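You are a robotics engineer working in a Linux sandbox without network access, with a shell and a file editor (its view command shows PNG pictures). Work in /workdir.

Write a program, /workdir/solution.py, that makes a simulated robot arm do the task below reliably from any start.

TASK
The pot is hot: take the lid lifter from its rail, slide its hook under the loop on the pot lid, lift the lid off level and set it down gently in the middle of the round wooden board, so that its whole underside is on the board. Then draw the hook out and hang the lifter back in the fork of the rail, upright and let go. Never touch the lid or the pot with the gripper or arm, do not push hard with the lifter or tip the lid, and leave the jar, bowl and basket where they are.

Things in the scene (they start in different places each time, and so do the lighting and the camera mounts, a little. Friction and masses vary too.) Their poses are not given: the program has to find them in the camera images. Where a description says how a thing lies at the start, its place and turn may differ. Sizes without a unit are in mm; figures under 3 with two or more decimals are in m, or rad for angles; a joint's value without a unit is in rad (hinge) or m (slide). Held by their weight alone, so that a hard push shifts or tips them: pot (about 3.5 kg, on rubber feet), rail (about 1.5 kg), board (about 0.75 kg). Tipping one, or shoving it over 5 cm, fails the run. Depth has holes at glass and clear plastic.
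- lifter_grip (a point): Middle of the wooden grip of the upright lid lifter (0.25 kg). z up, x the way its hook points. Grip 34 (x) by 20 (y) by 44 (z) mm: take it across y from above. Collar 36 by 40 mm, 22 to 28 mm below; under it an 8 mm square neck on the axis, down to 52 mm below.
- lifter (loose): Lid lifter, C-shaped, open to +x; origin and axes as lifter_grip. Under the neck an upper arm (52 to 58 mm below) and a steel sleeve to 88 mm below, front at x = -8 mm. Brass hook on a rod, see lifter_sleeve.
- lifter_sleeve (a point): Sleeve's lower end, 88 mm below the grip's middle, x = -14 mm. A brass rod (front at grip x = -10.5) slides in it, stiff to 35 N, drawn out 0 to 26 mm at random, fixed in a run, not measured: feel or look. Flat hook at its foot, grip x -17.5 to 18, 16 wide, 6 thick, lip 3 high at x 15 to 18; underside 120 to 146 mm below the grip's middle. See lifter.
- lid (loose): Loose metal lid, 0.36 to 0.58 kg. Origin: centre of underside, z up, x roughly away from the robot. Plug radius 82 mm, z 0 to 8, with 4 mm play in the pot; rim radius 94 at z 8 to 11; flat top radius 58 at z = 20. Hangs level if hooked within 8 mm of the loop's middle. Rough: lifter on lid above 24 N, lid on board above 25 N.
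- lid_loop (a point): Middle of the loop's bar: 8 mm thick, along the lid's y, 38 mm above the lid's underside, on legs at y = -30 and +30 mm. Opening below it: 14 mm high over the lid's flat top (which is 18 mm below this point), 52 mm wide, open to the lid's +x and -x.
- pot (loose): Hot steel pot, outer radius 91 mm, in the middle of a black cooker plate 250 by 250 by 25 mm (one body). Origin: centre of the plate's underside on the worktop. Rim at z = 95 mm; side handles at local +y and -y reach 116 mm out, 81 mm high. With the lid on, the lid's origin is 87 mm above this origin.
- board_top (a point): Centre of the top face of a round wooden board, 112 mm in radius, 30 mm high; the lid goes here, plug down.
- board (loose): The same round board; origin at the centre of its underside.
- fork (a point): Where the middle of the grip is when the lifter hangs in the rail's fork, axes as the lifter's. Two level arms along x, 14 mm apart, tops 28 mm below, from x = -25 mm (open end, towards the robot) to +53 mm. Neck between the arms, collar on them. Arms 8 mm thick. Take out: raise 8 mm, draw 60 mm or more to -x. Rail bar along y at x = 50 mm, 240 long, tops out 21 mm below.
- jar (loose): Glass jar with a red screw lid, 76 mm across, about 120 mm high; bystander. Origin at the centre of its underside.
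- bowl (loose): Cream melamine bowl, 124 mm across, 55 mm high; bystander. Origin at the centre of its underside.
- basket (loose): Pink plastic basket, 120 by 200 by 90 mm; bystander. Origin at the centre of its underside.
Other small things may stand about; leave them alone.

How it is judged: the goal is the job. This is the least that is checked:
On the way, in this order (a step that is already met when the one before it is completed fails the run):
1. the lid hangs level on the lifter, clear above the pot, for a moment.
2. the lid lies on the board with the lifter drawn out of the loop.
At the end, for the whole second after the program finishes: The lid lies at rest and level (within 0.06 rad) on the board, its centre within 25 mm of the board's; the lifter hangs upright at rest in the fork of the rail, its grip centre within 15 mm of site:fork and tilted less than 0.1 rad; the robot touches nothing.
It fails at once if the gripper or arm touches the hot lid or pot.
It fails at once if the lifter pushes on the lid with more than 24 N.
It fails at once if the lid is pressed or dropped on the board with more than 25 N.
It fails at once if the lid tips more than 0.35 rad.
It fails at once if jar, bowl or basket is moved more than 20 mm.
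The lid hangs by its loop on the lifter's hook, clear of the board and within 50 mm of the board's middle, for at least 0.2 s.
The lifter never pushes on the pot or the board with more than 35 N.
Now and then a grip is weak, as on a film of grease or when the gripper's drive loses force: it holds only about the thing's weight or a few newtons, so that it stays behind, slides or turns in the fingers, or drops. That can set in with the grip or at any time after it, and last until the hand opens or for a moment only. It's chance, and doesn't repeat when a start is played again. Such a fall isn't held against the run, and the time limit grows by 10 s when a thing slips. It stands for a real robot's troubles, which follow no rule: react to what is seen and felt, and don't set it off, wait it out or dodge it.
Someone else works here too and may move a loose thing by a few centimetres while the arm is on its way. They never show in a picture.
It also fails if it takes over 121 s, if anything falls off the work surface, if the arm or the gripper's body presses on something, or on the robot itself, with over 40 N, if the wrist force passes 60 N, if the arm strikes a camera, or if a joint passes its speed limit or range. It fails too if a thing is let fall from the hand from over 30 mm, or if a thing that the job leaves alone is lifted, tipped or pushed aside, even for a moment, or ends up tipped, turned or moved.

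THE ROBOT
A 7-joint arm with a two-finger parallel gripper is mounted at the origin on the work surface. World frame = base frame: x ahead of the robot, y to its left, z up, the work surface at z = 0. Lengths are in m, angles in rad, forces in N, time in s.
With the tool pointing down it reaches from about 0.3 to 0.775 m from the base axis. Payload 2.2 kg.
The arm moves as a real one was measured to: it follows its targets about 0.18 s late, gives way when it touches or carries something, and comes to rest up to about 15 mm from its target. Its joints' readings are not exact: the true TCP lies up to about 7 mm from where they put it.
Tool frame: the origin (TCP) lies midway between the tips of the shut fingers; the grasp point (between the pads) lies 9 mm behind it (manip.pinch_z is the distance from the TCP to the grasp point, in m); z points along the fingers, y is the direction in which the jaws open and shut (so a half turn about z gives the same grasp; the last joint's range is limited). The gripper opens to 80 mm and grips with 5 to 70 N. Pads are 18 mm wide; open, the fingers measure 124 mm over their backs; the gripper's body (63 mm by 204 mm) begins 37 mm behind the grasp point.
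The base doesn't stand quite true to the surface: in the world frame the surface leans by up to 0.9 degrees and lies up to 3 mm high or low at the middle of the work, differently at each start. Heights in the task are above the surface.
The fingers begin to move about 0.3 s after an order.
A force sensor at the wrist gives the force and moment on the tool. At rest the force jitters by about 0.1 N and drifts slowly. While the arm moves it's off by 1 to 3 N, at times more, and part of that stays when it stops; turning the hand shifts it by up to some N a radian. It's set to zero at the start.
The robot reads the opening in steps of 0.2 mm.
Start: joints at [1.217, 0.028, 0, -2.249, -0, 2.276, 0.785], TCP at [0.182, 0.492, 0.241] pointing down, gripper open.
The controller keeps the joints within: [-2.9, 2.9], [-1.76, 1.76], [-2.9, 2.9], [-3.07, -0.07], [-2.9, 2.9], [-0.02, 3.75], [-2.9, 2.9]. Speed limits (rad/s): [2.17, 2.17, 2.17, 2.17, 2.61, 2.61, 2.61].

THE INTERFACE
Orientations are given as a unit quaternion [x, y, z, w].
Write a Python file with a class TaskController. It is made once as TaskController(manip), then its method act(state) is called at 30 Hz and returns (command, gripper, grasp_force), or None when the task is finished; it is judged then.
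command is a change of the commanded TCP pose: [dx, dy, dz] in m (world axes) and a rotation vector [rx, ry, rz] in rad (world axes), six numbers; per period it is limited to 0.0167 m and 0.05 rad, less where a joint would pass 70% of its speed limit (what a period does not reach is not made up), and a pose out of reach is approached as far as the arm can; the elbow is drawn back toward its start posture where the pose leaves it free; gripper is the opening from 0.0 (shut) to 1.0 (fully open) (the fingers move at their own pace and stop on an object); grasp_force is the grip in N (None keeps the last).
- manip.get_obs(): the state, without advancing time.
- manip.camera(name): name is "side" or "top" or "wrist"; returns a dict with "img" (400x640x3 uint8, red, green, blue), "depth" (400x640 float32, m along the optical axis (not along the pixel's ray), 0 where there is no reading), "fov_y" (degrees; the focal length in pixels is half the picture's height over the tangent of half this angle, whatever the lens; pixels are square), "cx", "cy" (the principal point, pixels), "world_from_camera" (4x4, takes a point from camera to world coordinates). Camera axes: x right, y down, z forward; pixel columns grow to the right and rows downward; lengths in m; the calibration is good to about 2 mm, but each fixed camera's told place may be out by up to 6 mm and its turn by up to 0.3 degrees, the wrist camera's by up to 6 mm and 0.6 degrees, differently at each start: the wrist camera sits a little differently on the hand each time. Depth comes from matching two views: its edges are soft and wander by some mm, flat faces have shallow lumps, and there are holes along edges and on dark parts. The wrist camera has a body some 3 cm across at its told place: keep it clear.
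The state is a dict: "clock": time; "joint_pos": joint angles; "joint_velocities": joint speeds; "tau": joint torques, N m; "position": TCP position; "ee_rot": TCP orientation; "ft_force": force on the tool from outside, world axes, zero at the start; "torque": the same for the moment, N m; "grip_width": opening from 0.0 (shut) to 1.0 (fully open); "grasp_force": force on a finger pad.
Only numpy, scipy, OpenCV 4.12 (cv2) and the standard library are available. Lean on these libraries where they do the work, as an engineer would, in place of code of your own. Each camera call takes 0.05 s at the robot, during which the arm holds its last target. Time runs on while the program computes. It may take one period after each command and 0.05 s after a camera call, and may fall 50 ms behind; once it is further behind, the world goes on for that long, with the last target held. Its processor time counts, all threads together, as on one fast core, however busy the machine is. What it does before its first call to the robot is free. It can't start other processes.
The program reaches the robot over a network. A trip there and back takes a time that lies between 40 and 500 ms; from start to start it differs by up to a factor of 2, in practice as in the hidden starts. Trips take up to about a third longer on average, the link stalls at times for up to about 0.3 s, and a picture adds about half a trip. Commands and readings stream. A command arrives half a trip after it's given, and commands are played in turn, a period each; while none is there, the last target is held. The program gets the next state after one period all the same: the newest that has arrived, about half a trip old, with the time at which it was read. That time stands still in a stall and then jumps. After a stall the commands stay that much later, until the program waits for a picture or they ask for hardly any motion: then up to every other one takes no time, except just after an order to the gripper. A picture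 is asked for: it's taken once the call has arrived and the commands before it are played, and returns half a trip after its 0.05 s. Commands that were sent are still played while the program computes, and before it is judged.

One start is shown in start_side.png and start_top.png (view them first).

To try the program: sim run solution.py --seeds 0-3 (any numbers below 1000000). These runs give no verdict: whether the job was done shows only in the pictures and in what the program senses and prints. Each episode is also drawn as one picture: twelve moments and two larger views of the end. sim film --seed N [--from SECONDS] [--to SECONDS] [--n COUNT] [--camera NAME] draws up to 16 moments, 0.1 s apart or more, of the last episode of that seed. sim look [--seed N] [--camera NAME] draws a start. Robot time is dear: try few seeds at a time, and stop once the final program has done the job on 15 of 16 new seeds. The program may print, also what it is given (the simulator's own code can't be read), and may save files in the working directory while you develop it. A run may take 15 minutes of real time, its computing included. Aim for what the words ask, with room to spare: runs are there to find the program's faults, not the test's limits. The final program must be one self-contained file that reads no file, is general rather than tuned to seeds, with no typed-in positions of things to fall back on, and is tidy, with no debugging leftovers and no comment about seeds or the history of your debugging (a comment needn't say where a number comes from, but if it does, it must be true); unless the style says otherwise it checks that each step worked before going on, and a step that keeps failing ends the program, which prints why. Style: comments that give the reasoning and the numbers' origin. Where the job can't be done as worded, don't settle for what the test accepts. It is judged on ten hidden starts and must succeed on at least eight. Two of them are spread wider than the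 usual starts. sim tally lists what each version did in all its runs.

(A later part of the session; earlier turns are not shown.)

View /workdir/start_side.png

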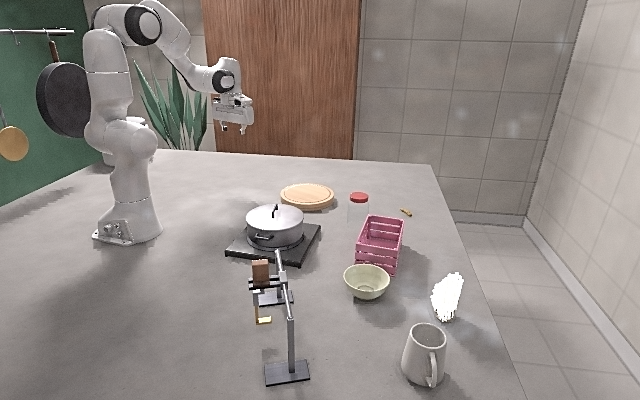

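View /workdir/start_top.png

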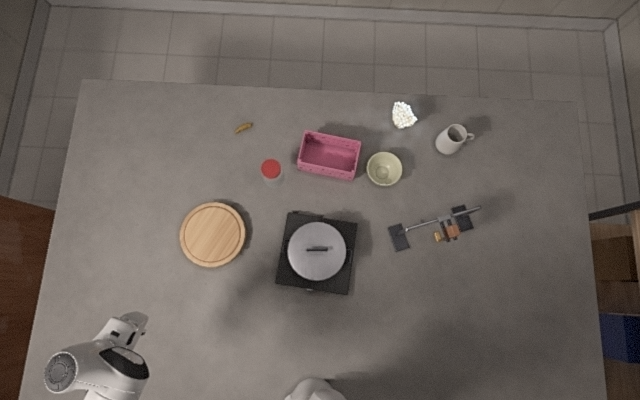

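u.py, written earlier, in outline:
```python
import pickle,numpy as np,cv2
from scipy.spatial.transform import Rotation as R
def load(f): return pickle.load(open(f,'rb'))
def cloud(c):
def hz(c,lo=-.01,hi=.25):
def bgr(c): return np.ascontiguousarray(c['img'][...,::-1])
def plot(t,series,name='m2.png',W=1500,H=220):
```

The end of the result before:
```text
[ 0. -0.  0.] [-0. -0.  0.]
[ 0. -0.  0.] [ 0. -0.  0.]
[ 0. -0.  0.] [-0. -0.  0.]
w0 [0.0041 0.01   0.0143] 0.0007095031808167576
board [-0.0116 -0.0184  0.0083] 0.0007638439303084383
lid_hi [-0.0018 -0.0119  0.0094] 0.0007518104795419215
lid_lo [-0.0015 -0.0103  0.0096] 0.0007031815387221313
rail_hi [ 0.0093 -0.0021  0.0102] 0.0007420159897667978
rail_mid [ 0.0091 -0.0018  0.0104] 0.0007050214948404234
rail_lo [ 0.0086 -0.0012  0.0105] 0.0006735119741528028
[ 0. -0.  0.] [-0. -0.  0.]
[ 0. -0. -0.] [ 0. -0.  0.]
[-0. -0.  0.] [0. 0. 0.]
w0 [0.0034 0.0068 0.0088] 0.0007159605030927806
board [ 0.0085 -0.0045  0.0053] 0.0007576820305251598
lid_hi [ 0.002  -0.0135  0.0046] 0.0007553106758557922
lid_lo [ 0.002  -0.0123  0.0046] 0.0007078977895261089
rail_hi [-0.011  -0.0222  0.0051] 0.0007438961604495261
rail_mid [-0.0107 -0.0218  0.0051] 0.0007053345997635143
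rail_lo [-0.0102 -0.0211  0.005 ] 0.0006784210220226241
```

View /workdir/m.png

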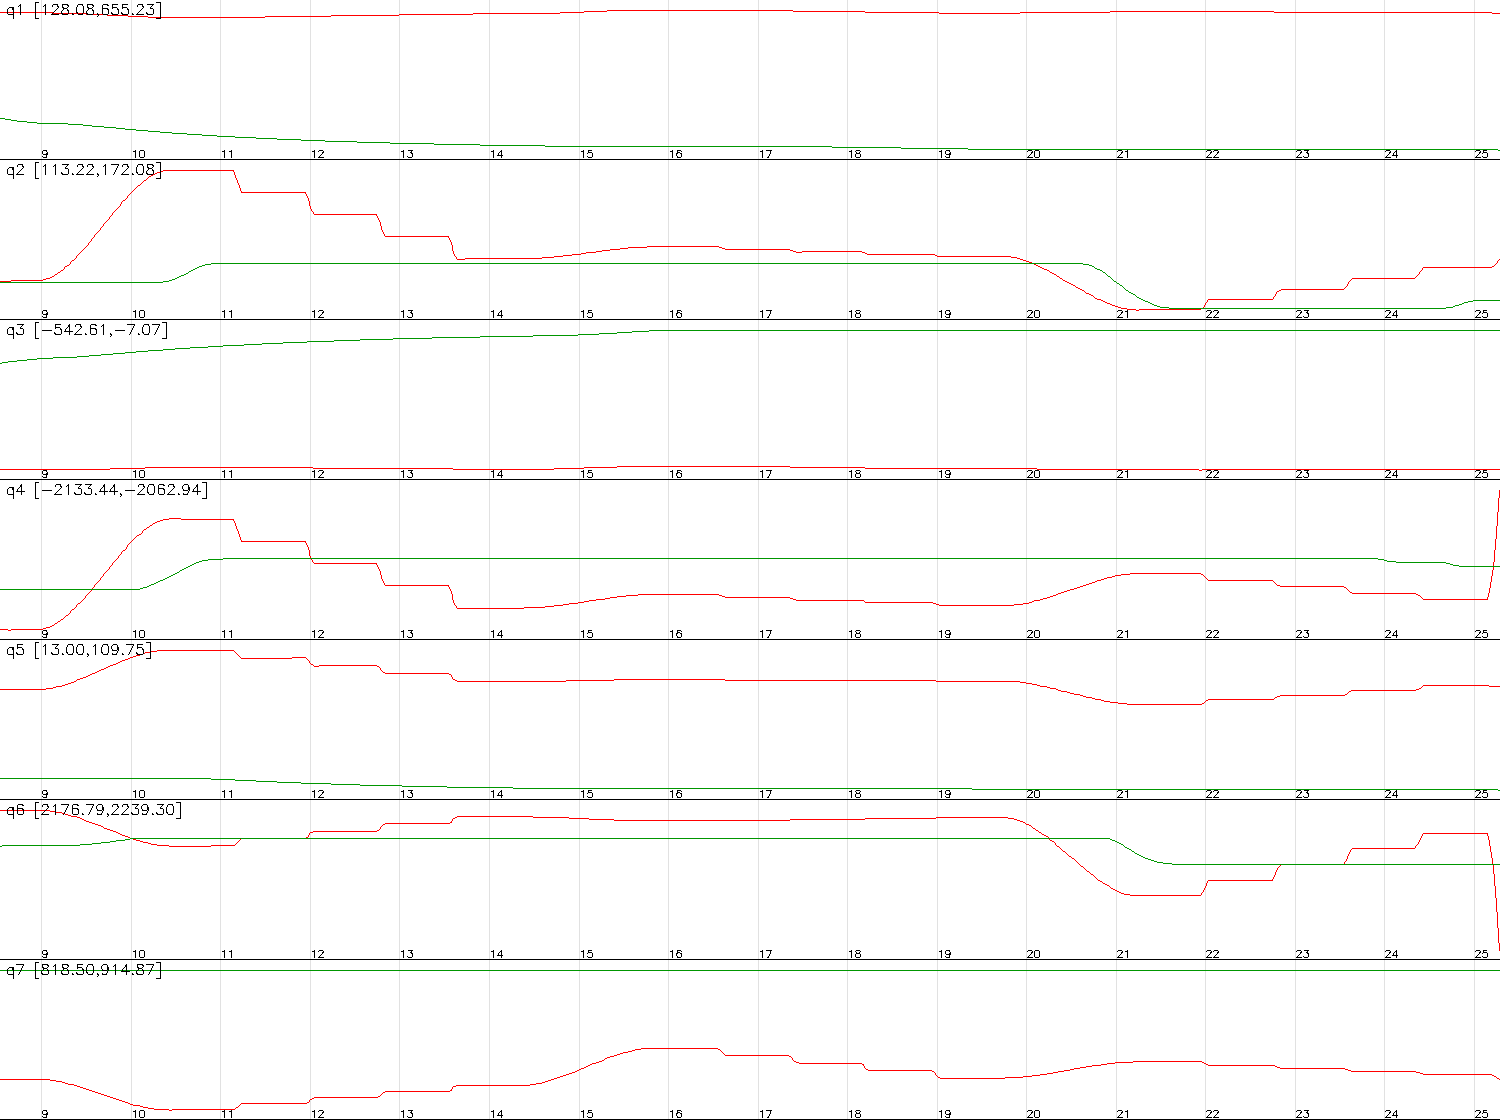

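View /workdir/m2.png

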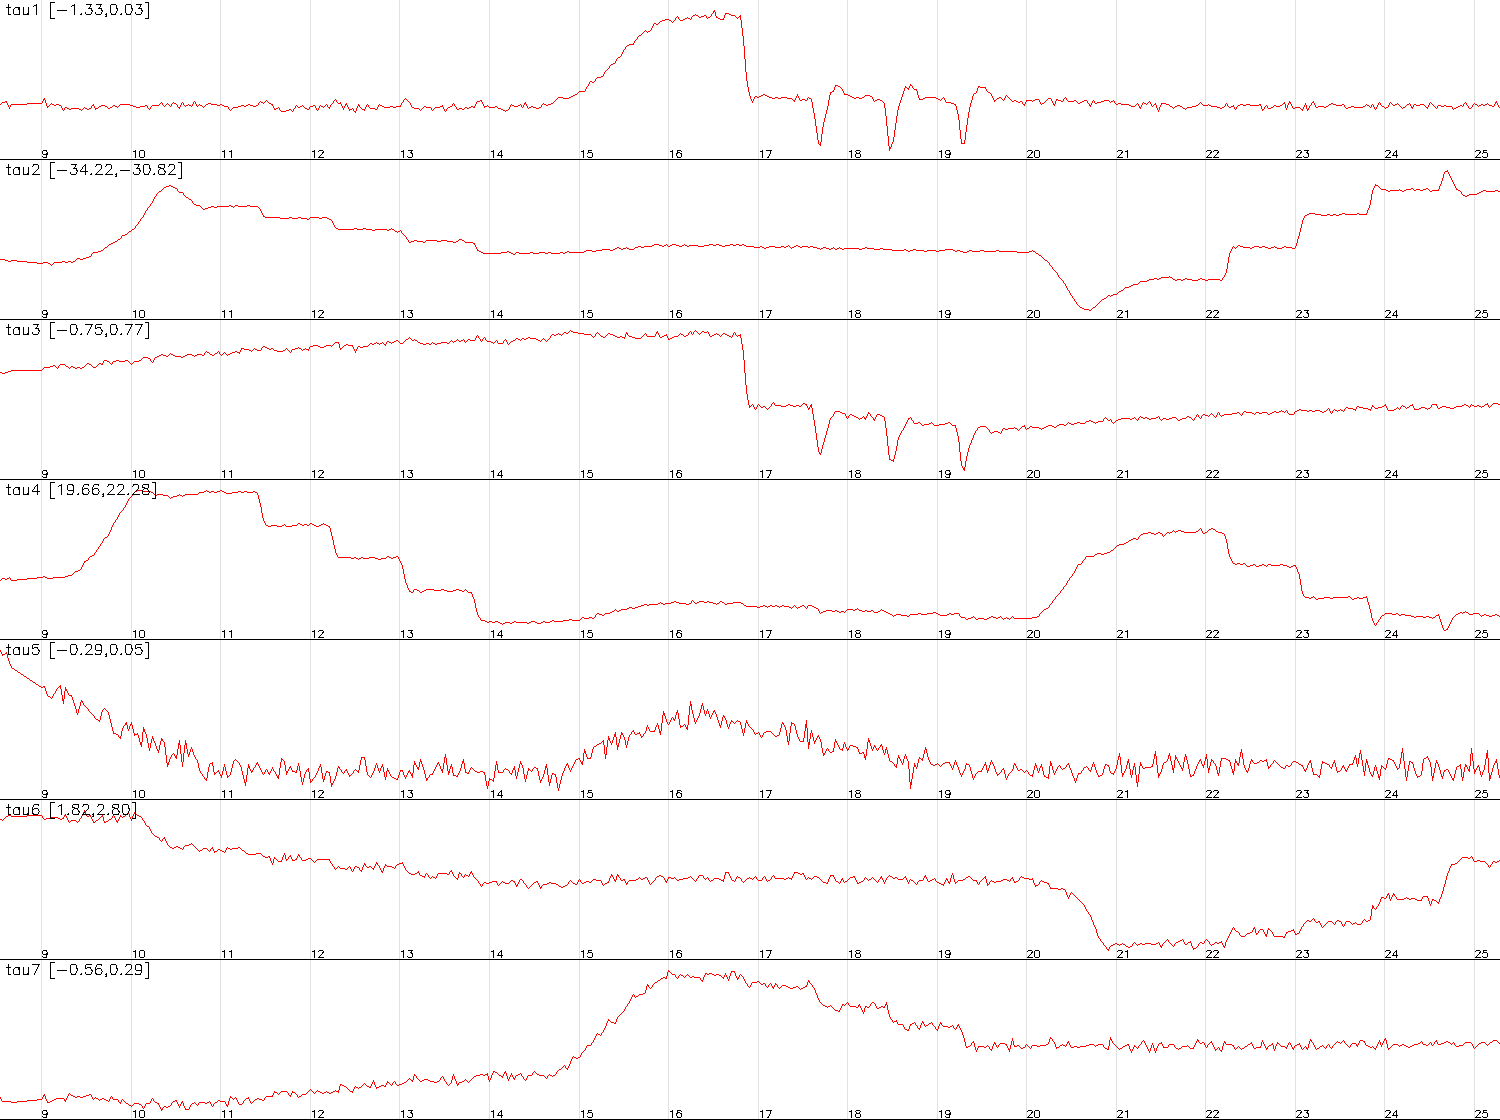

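```bash
cd /workdir; cat > t3.py <<'E'
from u import *
from scipy.optimize import least_squares
def frames(q):
    T=np.eye(4);o=[]
    for (a,d,al),t in zip(DH,q):
        ca,sa,c,s=np.cos(al),np.sin(al),np.cos(t),np.sin(t)
        T=T@np.array([[c,-s,0,a],[s*ca,c*ca,-sa,-d*sa],[s*sa,c*sa,ca,d*ca],[0,0,0,1]]);o.append(T)
    return o
def greg(q):
    F=frames(q);Y=np.zeros((7,28))
    for i in range(7):
        for j in range(i+1):
            z=F[j][:3,2];Y[j,4*i]=np.cross(z,F[i][:3,3]-F[j][:3,3])[2]
            Y[j,4*i+1:4*i+4]=np.cross(z,F[i][:3,:3].T)[:,2]
    return Y*9.81
for f in ('d/p1_0.pkl','d/p1_1.pkl'):
    log,p=load(f)
    t=np.array([l[0]['clock'] for l in log]);Q=np.array([l[0]['joint_pos'] for l in log]);V=np.array([l[0]['joint_velocities'] for l in log]);TAU=np.array([l[0]['tau'] for l in log])
    Y=np.array([greg(q) for q in Q]);FK=[fk(q) for q in Q]
    best=None
    for lag in (5,6,7,8,9,10,11,12):
        rows=[];b=[];idx=[]
        for i in range(lag+20,len(t)):
            if abs(V[i]).max()>.08 or t[i]-t[i-lag-3]>(lag+4)/30: continue
            a,r,J=FK[i];l=log[i-lag];e=np.r_[l[1]-a,(R.from_quat(l[2])*R.from_matrix(r).inv()).as_rotvec()];Ji=np.linalg.pinv(J)
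            n=np.linalg.svd(J)[2][-1];Kq=np.array([40,30,50,25,35,25,10.]);u=Kq*n;u/=np.linalg.norm(u);Pj=np.eye(7)-np.outer(u,u)
            A=np.c_[J[:3].T@e[:3],J[3:].T@e[3:],Kq*(Ji@e),-J[:3].T@J[:3]@V[i],-np.diag(V[i]),Y[i],np.eye(7)]
            rows.append(Pj@A);b.append(Pj@TAU[i]);idx.append(i)
        A=np.vstack(rows);B=np.concatenate(b);w=np.linalg.lstsq(A,B,rcond=1e-7)[0];s=(A@w-B).std()
        if best is None or s<best[0]:best=(s,lag,w)
    s,lag,w=best;print(s,lag,w[:11])
    res=TAU-Y@w[11:39]-w[39:]
    Vs=np.gradient(cv2.blur(Q,(1,5)),axis=0)*30
    for j in range(7):
        o=[]
        for lo,hi in((.003,.03),(.03,.15)):
            for sg in(1,-1):
                m=(sg*Vs[:,j]>lo)&(sg*Vs[:,j]<hi);o.append(np.median(res[m,j]) if m.sum()>3 else np.nan)
        print(j+1,np.round(o,2),np.round((o[0]-o[1])/2,2),np.round((o[2]-o[3])/2,2))
E
python3 t3.py
```

```text
0.0857864753186414 8 [309.2202  14.784    1.1943  31.0146   0.5039   2.9747   3.873   11.3524   7.5705   4.2736   2.9281]
1 [  nan -1.14   nan -1.15] nan nan
2 [ 0.88 -1.51  1.   -1.45] 1.2 1.23
3 [1.09 0.8  1.33 0.36] 0.15 0.48
4 [ 0.96 -1.55  0.95 -1.52] 1.26 1.24
5 [ 1.41 -0.84  1.4    nan] 1.12 nan
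6 [ 0.57 -0.43  0.59 -0.49] 0.5 0.54
7 [ 0.31 -0.74  0.3  -0.76] 0.53 0.53
0.08621299272560637 10 [279.4745   8.9686   1.2815  28.7607   1.6724   2.7689   5.401   10.1316  -0.8457   7.5325   2.0271]
1 [ 1.17 -0.56  1.09 -0.59] 0.86 0.84
2 [ 0.72 -1.54  0.9  -2.2 ] 1.13 1.55
3 [-0.2  -1.44 -0.14 -0.71] 0.62 0.29
4 [ 0.96 -1.63  0.8  -1.67] 1.29 1.24
5 [ 1.44 -0.98  1.47 -0.92] 1.21 1.19
6 [ 0.51 -0.43  0.5  -0.54] 0.47 0.52
7 [ 0.36 -0.71  0.37 -0.72] 0.54 0.54
```

```bash
cd /workdir; cat > t4.py <<'E'
exec(open('t3.py').read().split("for f in")[0])
for f,lag in (('d/p1_0.pkl',8),('d/p1_1.pkl',10)):
    log,p=load(f)
    t=np.array([l[0]['clock'] for l in log]);Q=np.array([l[0]['joint_pos'] for l in log]);V=np.array([l[0]['joint_velocities'] for l in log]);TAU=np.array([l[0]['tau'] for l in log])
    Y=np.array([greg(q) for q in Q]);FK=[fk(q) for q in Q]
    for L in (.107,.16,.2192):
        rows=[];b=[];idx=[]
        for i in range(lag+20,len(t)):
            if abs(V[i]).max()>.04 or t[i]-t[i-lag-3]>(lag+4)/30: continue
            a,r,J=FK[i];l=log[i-lag];e=np.r_[l[1]-a,(R.from_quat(l[2])*R.from_matrix(r).inv()).as_rotvec()];Ji=np.linalg.pinv(J)
            Jf=fk(Q[i],L)[2];dq=Ji@e;ef=Jf@dq
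            n=np.linalg.svd(J)[2][-1];Kq=np.array([40,30,50,25,35,25,10.]);u=Kq*n;u/=np.linalg.norm(u);Pj=np.eye(7)-np.outer(u,u)
            A=np.c_[Jf[:3].T@ef[:3],J[3:].T@e[3:],Kq*dq,-Jf[:3].T@Jf[:3]@V[i],-np.diag(V[i]),Y[i],np.eye(7)]
            rows.append(Pj@A);b.append(Pj@TAU[i]);idx.append(i)
        A=np.vstack(rows);B=np.concatenate(b);w=np.linalg.lstsq(A,B,rcond=1e-7)[0];s=(A@w-B).std()
        print(L,s,w[:11],(A@w-B).reshape(-1,7).std(0))
E
python3 t4.py
```

```text
0.107 0.027865696296227503 [395.8414  15.1637   1.0055  35.0952   6.0785   5.7421   7.9403   3.7074   1.6581   2.7722  -0.5418] [0.0306 0.0333 0.0237 0.0369 0.0213 0.0233 0.0217]
0.16 0.04289848482804659 [357.6827  13.1578   1.1033  25.1562   6.2697   4.2418  11.4515  11.2452  -0.6337   4.906    0.612 ] [0.0332 0.0538 0.025  0.0695 0.0231 0.0469 0.0261]
0.2192 0.06936825092436567 [306.9709  10.8107   1.2289  12.4606   6.8041   2.5113  15.0741  17.6909  -2.6223   7.3007   1.4502] [0.0444 0.0948 0.0324 0.1178 0.0308 0.0765 0.0315]
0.107 0.03456781910903646 [381.8792  15.2189   1.0204  29.5176   7.0588   7.3644  10.5235   4.5156   2.6632   2.3652   2.0412] [0.032  0.0448 0.025  0.0571 0.0221 0.0228 0.0209]
0.16 0.049761253666126284 [329.5769  12.2193   1.1503  14.4733   8.8457   5.5765  12.1984  10.6365   1.8286   6.9665   1.8792] [0.035  0.0665 0.028  0.0792 0.0305 0.057  0.0212]
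0.2192 0.07493976959787683 [270.4088   9.1048   1.2863  -0.2779   9.7474   3.7908  13.2392  15.1313   2.109   11.1936   1.6832] [0.0441 0.0995 0.0367 0.1196 0.0411 0.0973 0.0261]
```

```bash
cd /workdir; cat > t5.py <<'E'
exec(open('t3.py').read().split("for f in")[0])
Kq=np.array([40,30,50,25,35,25,10.]);Kx=np.array([400,400,400,15,15,15.]);Dq=np.array([4,6,5,5,3,2,1.]);Dx=np.array([37,37,37,2,2,2.])
for f,lag in (('d/p1_0.pkl',8),('d/p1_1.pkl',10)):
    log,p=load(f)
    t=np.array([l[0]['clock'] for l in log]);Q=np.array([l[0]['joint_pos'] for l in log]);V=np.array([l[0]['joint_velocities'] for l in log]);TAU=np.array([l[0]['tau'] for l in log])
    T=[];NS=[];tau0=TAU[:3].mean(0)
    for i in range(len(t)):
        a,r,J=fk(Q[i]);l=log[max(i-lag,0)];e=np.r_[l[1]-a,(R.from_quat(l[2])*R.from_matrix(r).inv()).as_rotvec()];Jf=fk(Q[i],.107)[2]
        n=np.linalg.svd(J)[2][-1];n*=np.sign(n[0])
        tc=(Jf.T*Kx@Jf+np.diag(Kq))@np.linalg.pinv(J)@e-(Jf.T*Dx@Jf+np.diag(Dq))@V[i]
        k=(TAU[i,0]-tau0[0]-tc[0])/(Kq*n)[0];NS.append(k)
        T.append(tc+k*Kq*n)
    T=np.array(T);Vs=np.gradient(cv2.blur(Q,(1,5)),axis=0)*30;slow=abs(V).max(1)<.15
    for j in range(7):
        o=[]
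        for lo,hi in((.002,.02),(.02,.15)):
            for sg in(1,-1):
                m=(sg*Vs[:,j]>lo)&(sg*Vs[:,j]<hi)&slow;o.append(np.median(T[m,j]) if m.sum()>3 else np.nan)
        print(j+1,np.round(o,2))
    plot(t,[(f'T{j+1}',[np.clip(T[:,j],-2,2),np.clip(Vs[:,j]*30,-1,1)]) for j in range(7)]+[('ns',[np.clip(NS,-.1,.1)]),('q3',[Q[:,2]])],'m.png',H=150)
E
python3 t5.py
```

View /workdir/m.png

```text
1 [  nan -0.58   nan -0.59]
2 [ 0.67 -1.54  0.12 -1.58]
3 [ 0.54  0.05  0.51 -1.7 ]
4 [ 1.03 -1.41  0.98 -1.46]
5 [  nan -0.72   nan   nan]
6 [ 0.53 -0.38  0.54 -0.39]
7 [ 0.34 -0.71  0.35 -0.78]
1 [ 0.98 -0.77  0.96 -0.8 ]
2 [ 0.63 -1.62  0.58 -1.73]
3 [-0.14 -0.99 -0.07 -0.29]
4 [ 1.   -1.46  0.99 -1.57]
5 [ 1.17 -0.75  1.19 -0.61]
6 [ 0.51 -0.39  0.57 -0.42]
7 [0.34  nan 0.35  nan]
```

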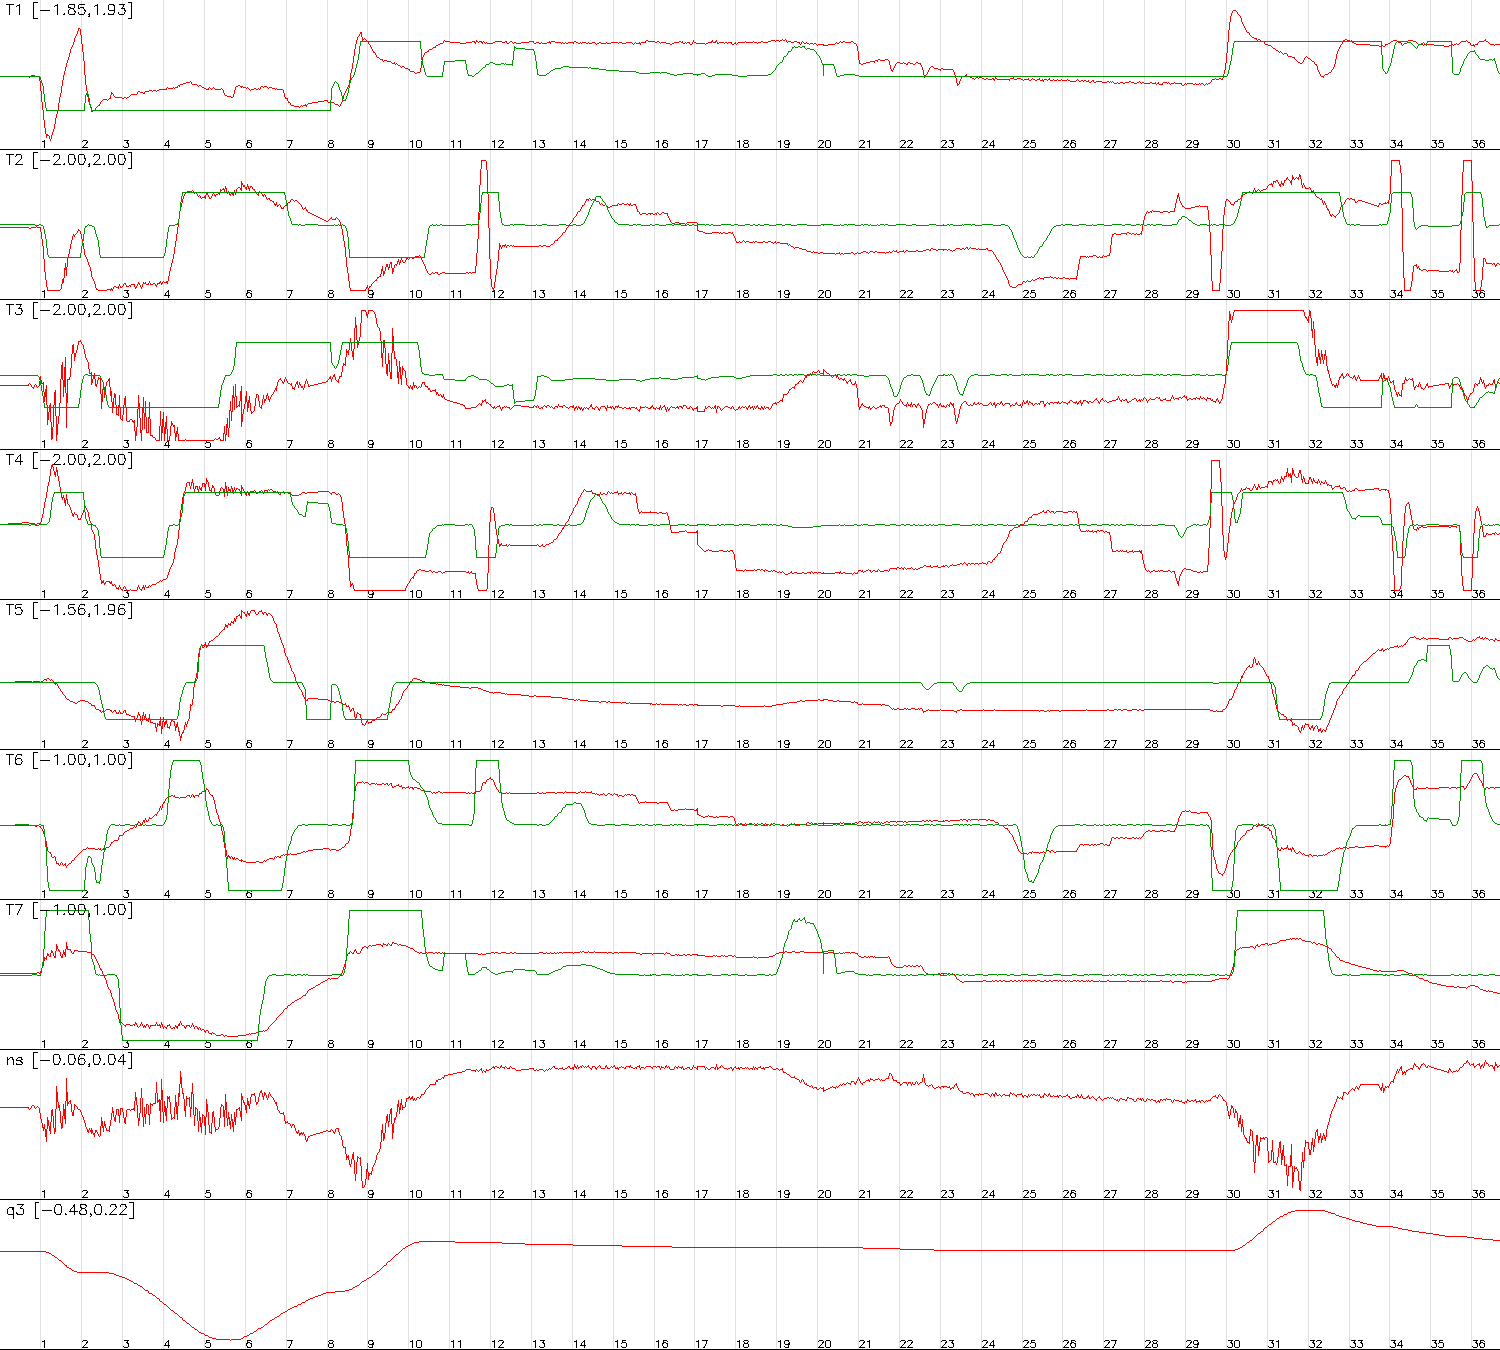

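```bash
cd /workdir; cat > armsim.py <<'E'
from u import *
Kq=np.array([40,30,50,25,35,25,10.]);Kx=np.array([400,400,400,15,15,15.]);Dq=np.array([4,6,5,5,3,2,1.]);Dx=np.array([37,37,37,2,2,2.])
class Sim:
    def __init__(s,lag,rng,fs=.12,q0=None):
        s.q=np.array([1.217,0.028,0,-2.249,0,2.276,0.785]) if q0 is None else q0.copy();s.qd=s.q.copy();s.v=np.zeros(7);s.t=0
        s.hi=np.array([.9,.65,.4,1.,1.17,.52,.34])*(1+fs*rng.uniform(-1,1,7));s.lo=-np.array([.7,1.58,.7,1.43,.73,.39,.71])*(1+fs*rng.uniform(-1,1,7))
        s.Q=[np.zeros(6)]*(lag-lag//2);s.F=np.zeros(3);s.S=[s.state()]*(lag//2+1);s.p,s.R,_=fk(s.q);s.floor=-1;s.fc=0
    def state(s):
        p,r,J=fk(s.q);return dict(clock=s.t,joint_pos=s.q.copy(),joint_velocities=s.v.copy(),position=p,ee_rot=R.from_matrix(r).as_quat(),ft_force=s.F.copy(),torque=np.zeros(3),grip_width=1.,grasp_force=0.)
    def step(s,d):
        s.Q.append(np.array(d));d=s.Q.pop(0);s.p=s.p+d[:3];s.R=R.from_rotvec(d[3:]).as_matrix()@s.R
        p,r,J=fk(s.qd);Ji=np.linalg.pinv(J);s.qd=s.qd+Ji@np.r_[s.p-p,R.from_matrix(s.R@r.T).as_rotvec()]+(np.eye(7)-Ji@J)[:,2]*(-s.qd[2])*.45/30
        Jf=fk(s.q,.107)[2];J=fk(s.q)[2];K=Jf.T*Kx@Jf+np.diag(Kq);D=Jf.T*Dx@Jf+np.diag(Dq)
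        M=Jf[:3].T@Jf[:3]*2.5+np.diag([.5,.7,.4,.3,.1,.1,.1]);h=1/120;A=M/h+D+K*h
        for k in range(4):
            b=M@s.v/h+K@(s.qd-s.q)+J[:3].T@s.F;v=s.v.copy()
            for it in range(8):
                for j in range(7):
                    r=b[j]-A[j]@v+A[j,j]*v[j];v[j]=(r-min(max(r,s.lo[j]),s.hi[j]))/A[j,j]
            s.v=v;s.q=s.q+v*h
        s.t+=1/30;s.S.append(s.state());s.S.pop(0);return s.S[0]
if __name__=='__main__':
    log,p=load('d/p1_0.pkl');s=Sim(7,np.random.default_rng(0),0);o=[]
    for a,b in zip([log[0]]+log,log):
        o.append(s.S[0]['position']);s.step(np.r_[b[1]-a[1],(R.from_quat(b[2])*R.from_quat(a[2]).inv()).as_rotvec()])
    t=np.arange(len(log))/30;P=np.array([l[0]['position'] for l in log])*1e3;C=np.array([l[1] for l in log])*1e3;o=np.array(o)*1e3;m=(t>7.5)&(t<24)
    plot(t[m],[('xyz'[i],[C[m,i],P[m,i],o[m,i]]) for i in range(3)])
E
python3 armsim.py
```

View /workdir/m2.png

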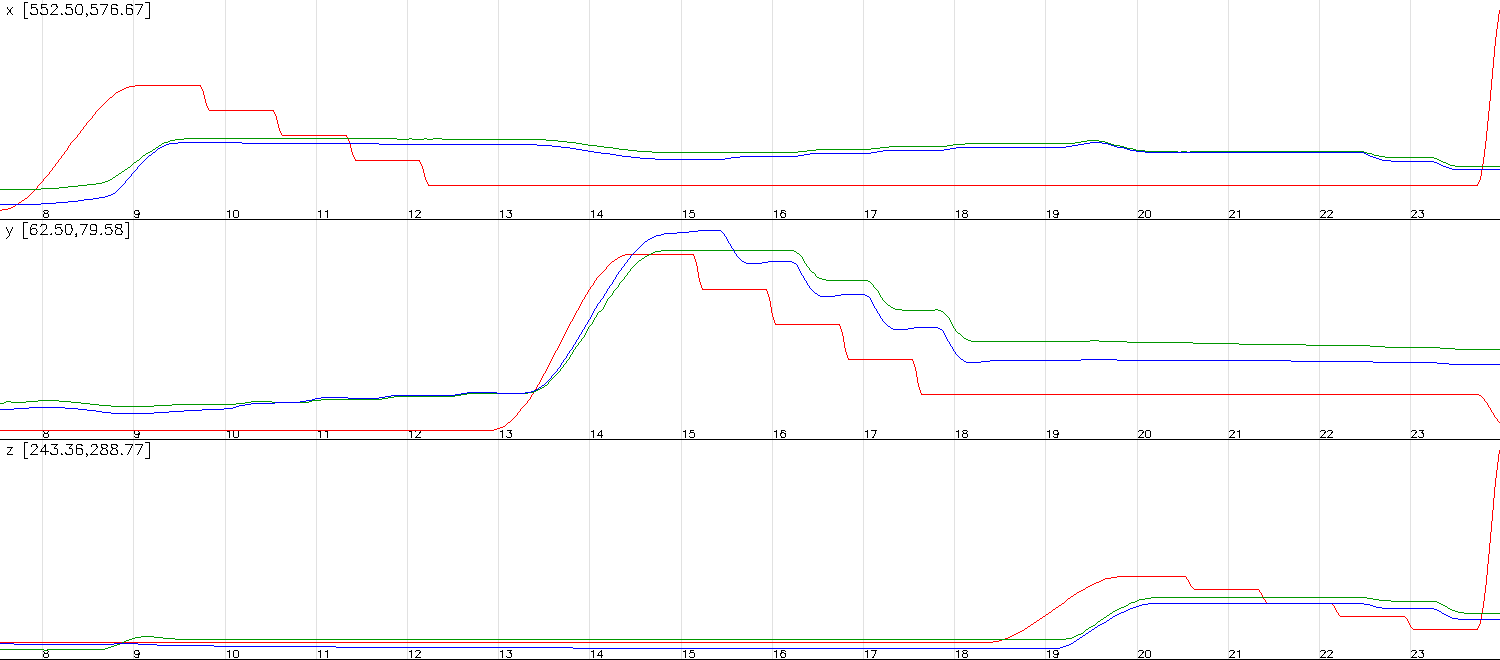

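```bash
cd /workdir; cat > servo.py <<'E'
from collections import deque
import numpy as np
from scipy.spatial.transform import Rotation
DT=1/30
DH = [(0, .333, 0), (0, 0, -np.pi / 2), (0, .316, np.pi / 2), (.0825, 0, np.pi / 2),
      (-.0825, .384, -np.pi / 2), (0, 0, np.pi / 2), (.088, 0, np.pi / 2)]
K_JOINT = np.diag([40., 30, 50, 25, 35, 25, 10])
K_FLANGE = np.array([400., 400, 400, 15, 15, 15])
SLIDE_UP = np.array([.9, .65, .4, 1., 1.17, .52, .34])
SLIDE_DOWN = -np.array([.7, 1.58, .7, 1.43, .73, .39, .71])
P=dict(alpha=.85,a13=.6,eps=.001,gain=1.2,rg=.4,drift=1,dead=.0003,vmax=.06)
def jacobians(q,*points):
    T=np.eye(4);Z=[];O=[]
    for (a,d,al),t in zip(DH,q):
        ca,sa,c,s=np.cos(al),np.sin(al),np.cos(t),np.sin(t)
        T=T@np.array([[c,-s,0,a],[s*ca,c*ca,-sa,-d*sa],[s*sa,c*sa,ca,d*ca],[0,0,0,1]]);Z.append(T[:3,2]);O.append(T[:3,3])
    Z=np.array(Z);O=np.array(O)
    return [np.vstack([np.cross(Z,p-O).T,Z.T]) for p in (O[-1]+.107*Z[-1],*points)]
def rv(A,B): return Rotation.from_matrix(A@B.T).as_rotvec()
class Servo:
    def __init__(s,st):
        s.p=st['position'].copy();s.R=Rotation.from_quat(st['ee_rot']).as_matrix();s.cp=s.p.copy();s.cR=s.R.copy()
        s.point=np.array([0,0,.12]);s.hist=deque([(s.p.copy(),s.R.copy())]*24,24);s.s=np.zeros(7);s.trim=np.zeros(6);s.load=0.
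    def command(s,st):
        p=st['position'];R=Rotation.from_quat(st['ee_rot']).as_matrix();w=p+R@s.point;q=st['joint_pos']
        Jf,J,Jw=jacobians(q,p,w);Ji=np.linalg.pinv(Jw)
        lp,lR=s.hist[-1];step=np.r_[s.p+s.R@s.point-lp-lR@s.point,rv(s.R,lR)];s.hist.append((s.p.copy(),s.R.copy()))
        H=np.array([a+b@s.point for a,b in s.hist]);E=H[:-4]-w;k=np.linalg.norm(E,axis=1).argmin()
        err=np.r_[E[k],rv(s.hist[k][1],R)]
        corr=np.zeros(6)
        if np.linalg.norm(H[-1]-H[0])<P['vmax']*.8 and np.linalg.norm(rv(s.R,s.hist[0][1]))<.1:
            d=np.array([P['dead']]*3+[.002]*3);e=err-np.clip(err,-d,d)
            corr=DT*np.r_[P['gain']*np.clip(e[:3],-.005,.005),P['rg']*e[3:]]
        elif np.linalg.norm(step[:3])>.002: s.trim*=.97
        s.trim+=corr
        dq=Ji@(step+corr)-P['drift']*(np.eye(7)-Ji@Jw)[:,2]*q[2]*.45*DT
        s.s=np.clip(s.s+dq/P['eps'],-1,1)
        al=np.full(7,P['alpha']);al[[0,2]]=P['a13']
        tau=(SLIDE_UP+SLIDE_DOWN)/2+al*s.s*(SLIDE_UP-SLIDE_DOWN)/2+Jw[2]*s.load
        off=J@(np.linalg.solve(Jf.T*K_FLANGE@Jf+K_JOINT,tau)+Ji@s.trim)
        d=np.r_[s.p+off[:3]-s.cp,rv(Rotation.from_rotvec(off[3:]).as_matrix()@s.R,s.cR)]
        d/=max(1,np.linalg.norm(d[:3])/.015,np.linalg.norm(d[3:])/.04)
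        s.cp=s.cp+d[:3];s.cR=Rotation.from_rotvec(d[3:]).as_matrix()@s.cR
        return d
E
cat > tune.py <<'E'
import os;os.environ['OMP_NUM_THREADS']='1';os.environ['OPENBLAS_NUM_THREADS']='1'
from armsim import *
import servo,sys
from multiprocessing import Pool
def down(y): return (R.from_euler('z',y)*R.from_euler('x',np.pi)).as_matrix()
def run(a):
    par,seed=a;servo.P.update(par);rng=np.random.default_rng(seed);sim=Sim(int(rng.integers(5,15)),rng);S=servo.Servo(sim.S[0]);tr=[];out=[]
    def tick():
        sim.step(S.command(sim.S[0]));p,r,_=fk(sim.q);tr.append(np.r_[p+r@S.point,S.p+S.R@S.point,servo.rv(r,S.R)])
    def go(p,Rn,T):
        p0,R0=S.p.copy(),S.R;v=servo.rv(Rn,R0);n=int(T*30)
        for i in range(1,n+1):
            u=i/n;u=u*u*(3-2*u);S.p=p0+(p-p0)*u;S.R=R.from_rotvec(v*u).as_matrix()@R0;tick()
    def wait(T):
        for i in range(int(T*30)):tick()
    def err(): return np.linalg.norm(tr[-1][:3]-tr[-1][3:6])
    yaw=rng.uniform(-.4,.4);ex=np.array([np.cos(yaw),np.sin(yaw),0]);ez=np.array([0,0,1.])
    go(np.array([rng.uniform(.42,.6),rng.uniform(-.4,.4),.28]),down(yaw),3);wait(1.5);o=[err()];cr=[]
    for d,T in ((rng.uniform(-.012,.012,3)-.02*ez,1),(rng.uniform(-.003,.003,3),.4),(-.012*ez,1.2),(.003*ez,.3),(.03*ex,1.5),(.03*ez,1.5),(-.03*ez,2),(-.04*ex,1.6)):
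        i=len(tr);go(S.p+d,S.R,T);wait(1.2);o.append(err());A=np.array(tr[i:]);e=A[:,:3]-A[-1,3:6];u=d/np.linalg.norm(d);cr.append(np.linalg.norm(e-np.outer(e@u,u),axis=1).max())
    i=len(tr);wait(4);A=np.array(tr[i:]);o.append(np.linalg.norm(A[:,:3]-A[:,3:6],axis=1).max())
    if seed==-1 or 'plot' in par:
        A=np.array(tr)[110:]*1e3;plot(np.arange(len(A))/30,[('xyz'[i],[A[:,3+i],A[:,i]]) for i in range(3)]+[('rot',list(A[:,6:].T))])
    return np.r_[o,cr[4:]]*1e3
if __name__=='__main__':
    base=dict(servo.P)
    with Pool(4) as p:
        for v in eval(sys.argv[1]):
            r=np.array(p.map(run,[({**base,**v},s) for s in range(12)]));print(v,'\n ',r.mean(0).round(1),r.mean().round(2),'\n ',r.max(0).round(1),r.max(0).mean().round(2),flush=True)
E
time python3 tune.py "[{},dict(alpha=0,a13=0),dict(alpha=.7,a13=.4),dict(alpha=.95,a13=.8),dict(drift=0),dict(eps=.0004),dict(eps=.002),dict(gain=.7),dict(gain=1.8),dict(rg=0),dict(rg=1)]"
```

```text
{} 
  [0.9 0.6 0.9 0.7 1.  0.7 0.9 0.8 0.9 0.8 1.3 0.8 0.7 1.2] 0.87 
  [1.9 1.  1.8 1.1 1.5 1.6 1.2 1.2 1.6 1.6 1.9 1.5 1.3 1.7] 1.5
{'alpha': 0, 'a13': 0} 
  [1.7 2.8 2.  1.8 2.8 2.2 3.4 2.2 3.1 2.9 3.5 5.2 5.4 6.3] 3.24 
  [3.6 4.8 3.8 3.5 3.8 3.8 4.9 3.5 3.9 3.7 6.9 6.6 6.6 7.1] 4.74
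{'alpha': 0.7, 'a13': 0.4} 
  [1.2 1.  1.3 1.  1.8 0.8 1.4 1.6 1.4 1.4 1.9 1.5 1.3 2.1] 1.4 
  [2.8 1.4 2.1 1.8 2.4 2.1 2.1 1.8 2.6 2.5 2.6 2.  2.6 2.9] 2.25
{'alpha': 0.95, 'a13': 0.8} 
  [0.7 0.4 0.5 0.3 0.5 0.5 0.4 0.3 0.6 0.6 0.8 0.4 0.5 1.2] 0.56 
  [1.8 0.8 1.  0.5 1.1 0.7 0.9 0.6 1.2 1.2 1.2 0.7 0.9 1.9] 1.03
{'drift': 0} 
  [2.8 1.7 1.8 1.2 1.2 0.8 1.1 0.9 0.7 0.7 2.4 1.3 1.  2.3] 1.43 
  [4.8 6.3 4.7 2.8 2.1 1.8 2.5 1.2 1.3 1.2 3.6 3.5 2.3 3.1] 2.94
{'eps': 0.0004} 
  [0.9 0.7 0.8 0.7 1.  0.7 0.9 0.8 1.  1.  1.3 0.8 0.8 1.4] 0.91 
  [1.8 1.2 1.6 1.1 1.5 1.3 1.3 1.1 2.  2.  1.9 1.2 1.4 1.8] 1.52
{'eps': 0.002} 
  [0.9 0.6 0.8 0.7 1.  0.7 0.9 0.8 0.8 0.8 1.4 0.8 0.7 1.1] 0.86 
  [2.  1.1 1.7 1.1 1.5 1.6 1.3 1.2 1.5 1.4 2.1 1.5 1.5 1.7] 1.5
{'gain': 0.7} 
  [0.9 0.6 0.9 0.7 1.1 0.6 0.8 0.8 0.8 0.8 1.1 0.7 0.6 1.1] 0.83 
  [1.6 0.9 1.8 0.9 1.6 1.2 1.2 1.2 1.6 1.6 1.5 1.1 1.2 1.6] 1.37
{'gain': 1.8} 
  [0.9 0.6 0.7 0.7 1.  0.7 0.8 0.8 0.8 0.8 1.5 0.9 0.8 1.4] 0.88 
  [2.3 1.  1.6 1.1 1.6 1.3 1.1 1.  1.5 1.4 2.6 1.4 1.6 2. ] 1.54
{'rg': 0} 
  [0.9 0.6 0.9 0.7 1.  0.7 0.9 0.8 0.8 0.8 1.3 0.8 0.7 1.2] 0.87 
  [2.1 1.  1.7 1.1 1.5 1.8 1.2 1.2 1.6 1.5 1.9 1.8 1.4 1.8] 1.55
{'rg': 1} 
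  [0.9 0.6 0.9 0.7 1.  0.7 0.9 0.8 0.9 0.8 1.3 0.8 0.7 1.2] 0.87 
  [1.8 1.  1.8 1.1 1.5 1.5 1.3 1.1 1.6 1.6 1.9 1.5 1.3 1.8] 1.5

real	3m24.707s
user	12m50.757s
sys	0m0.388s
```

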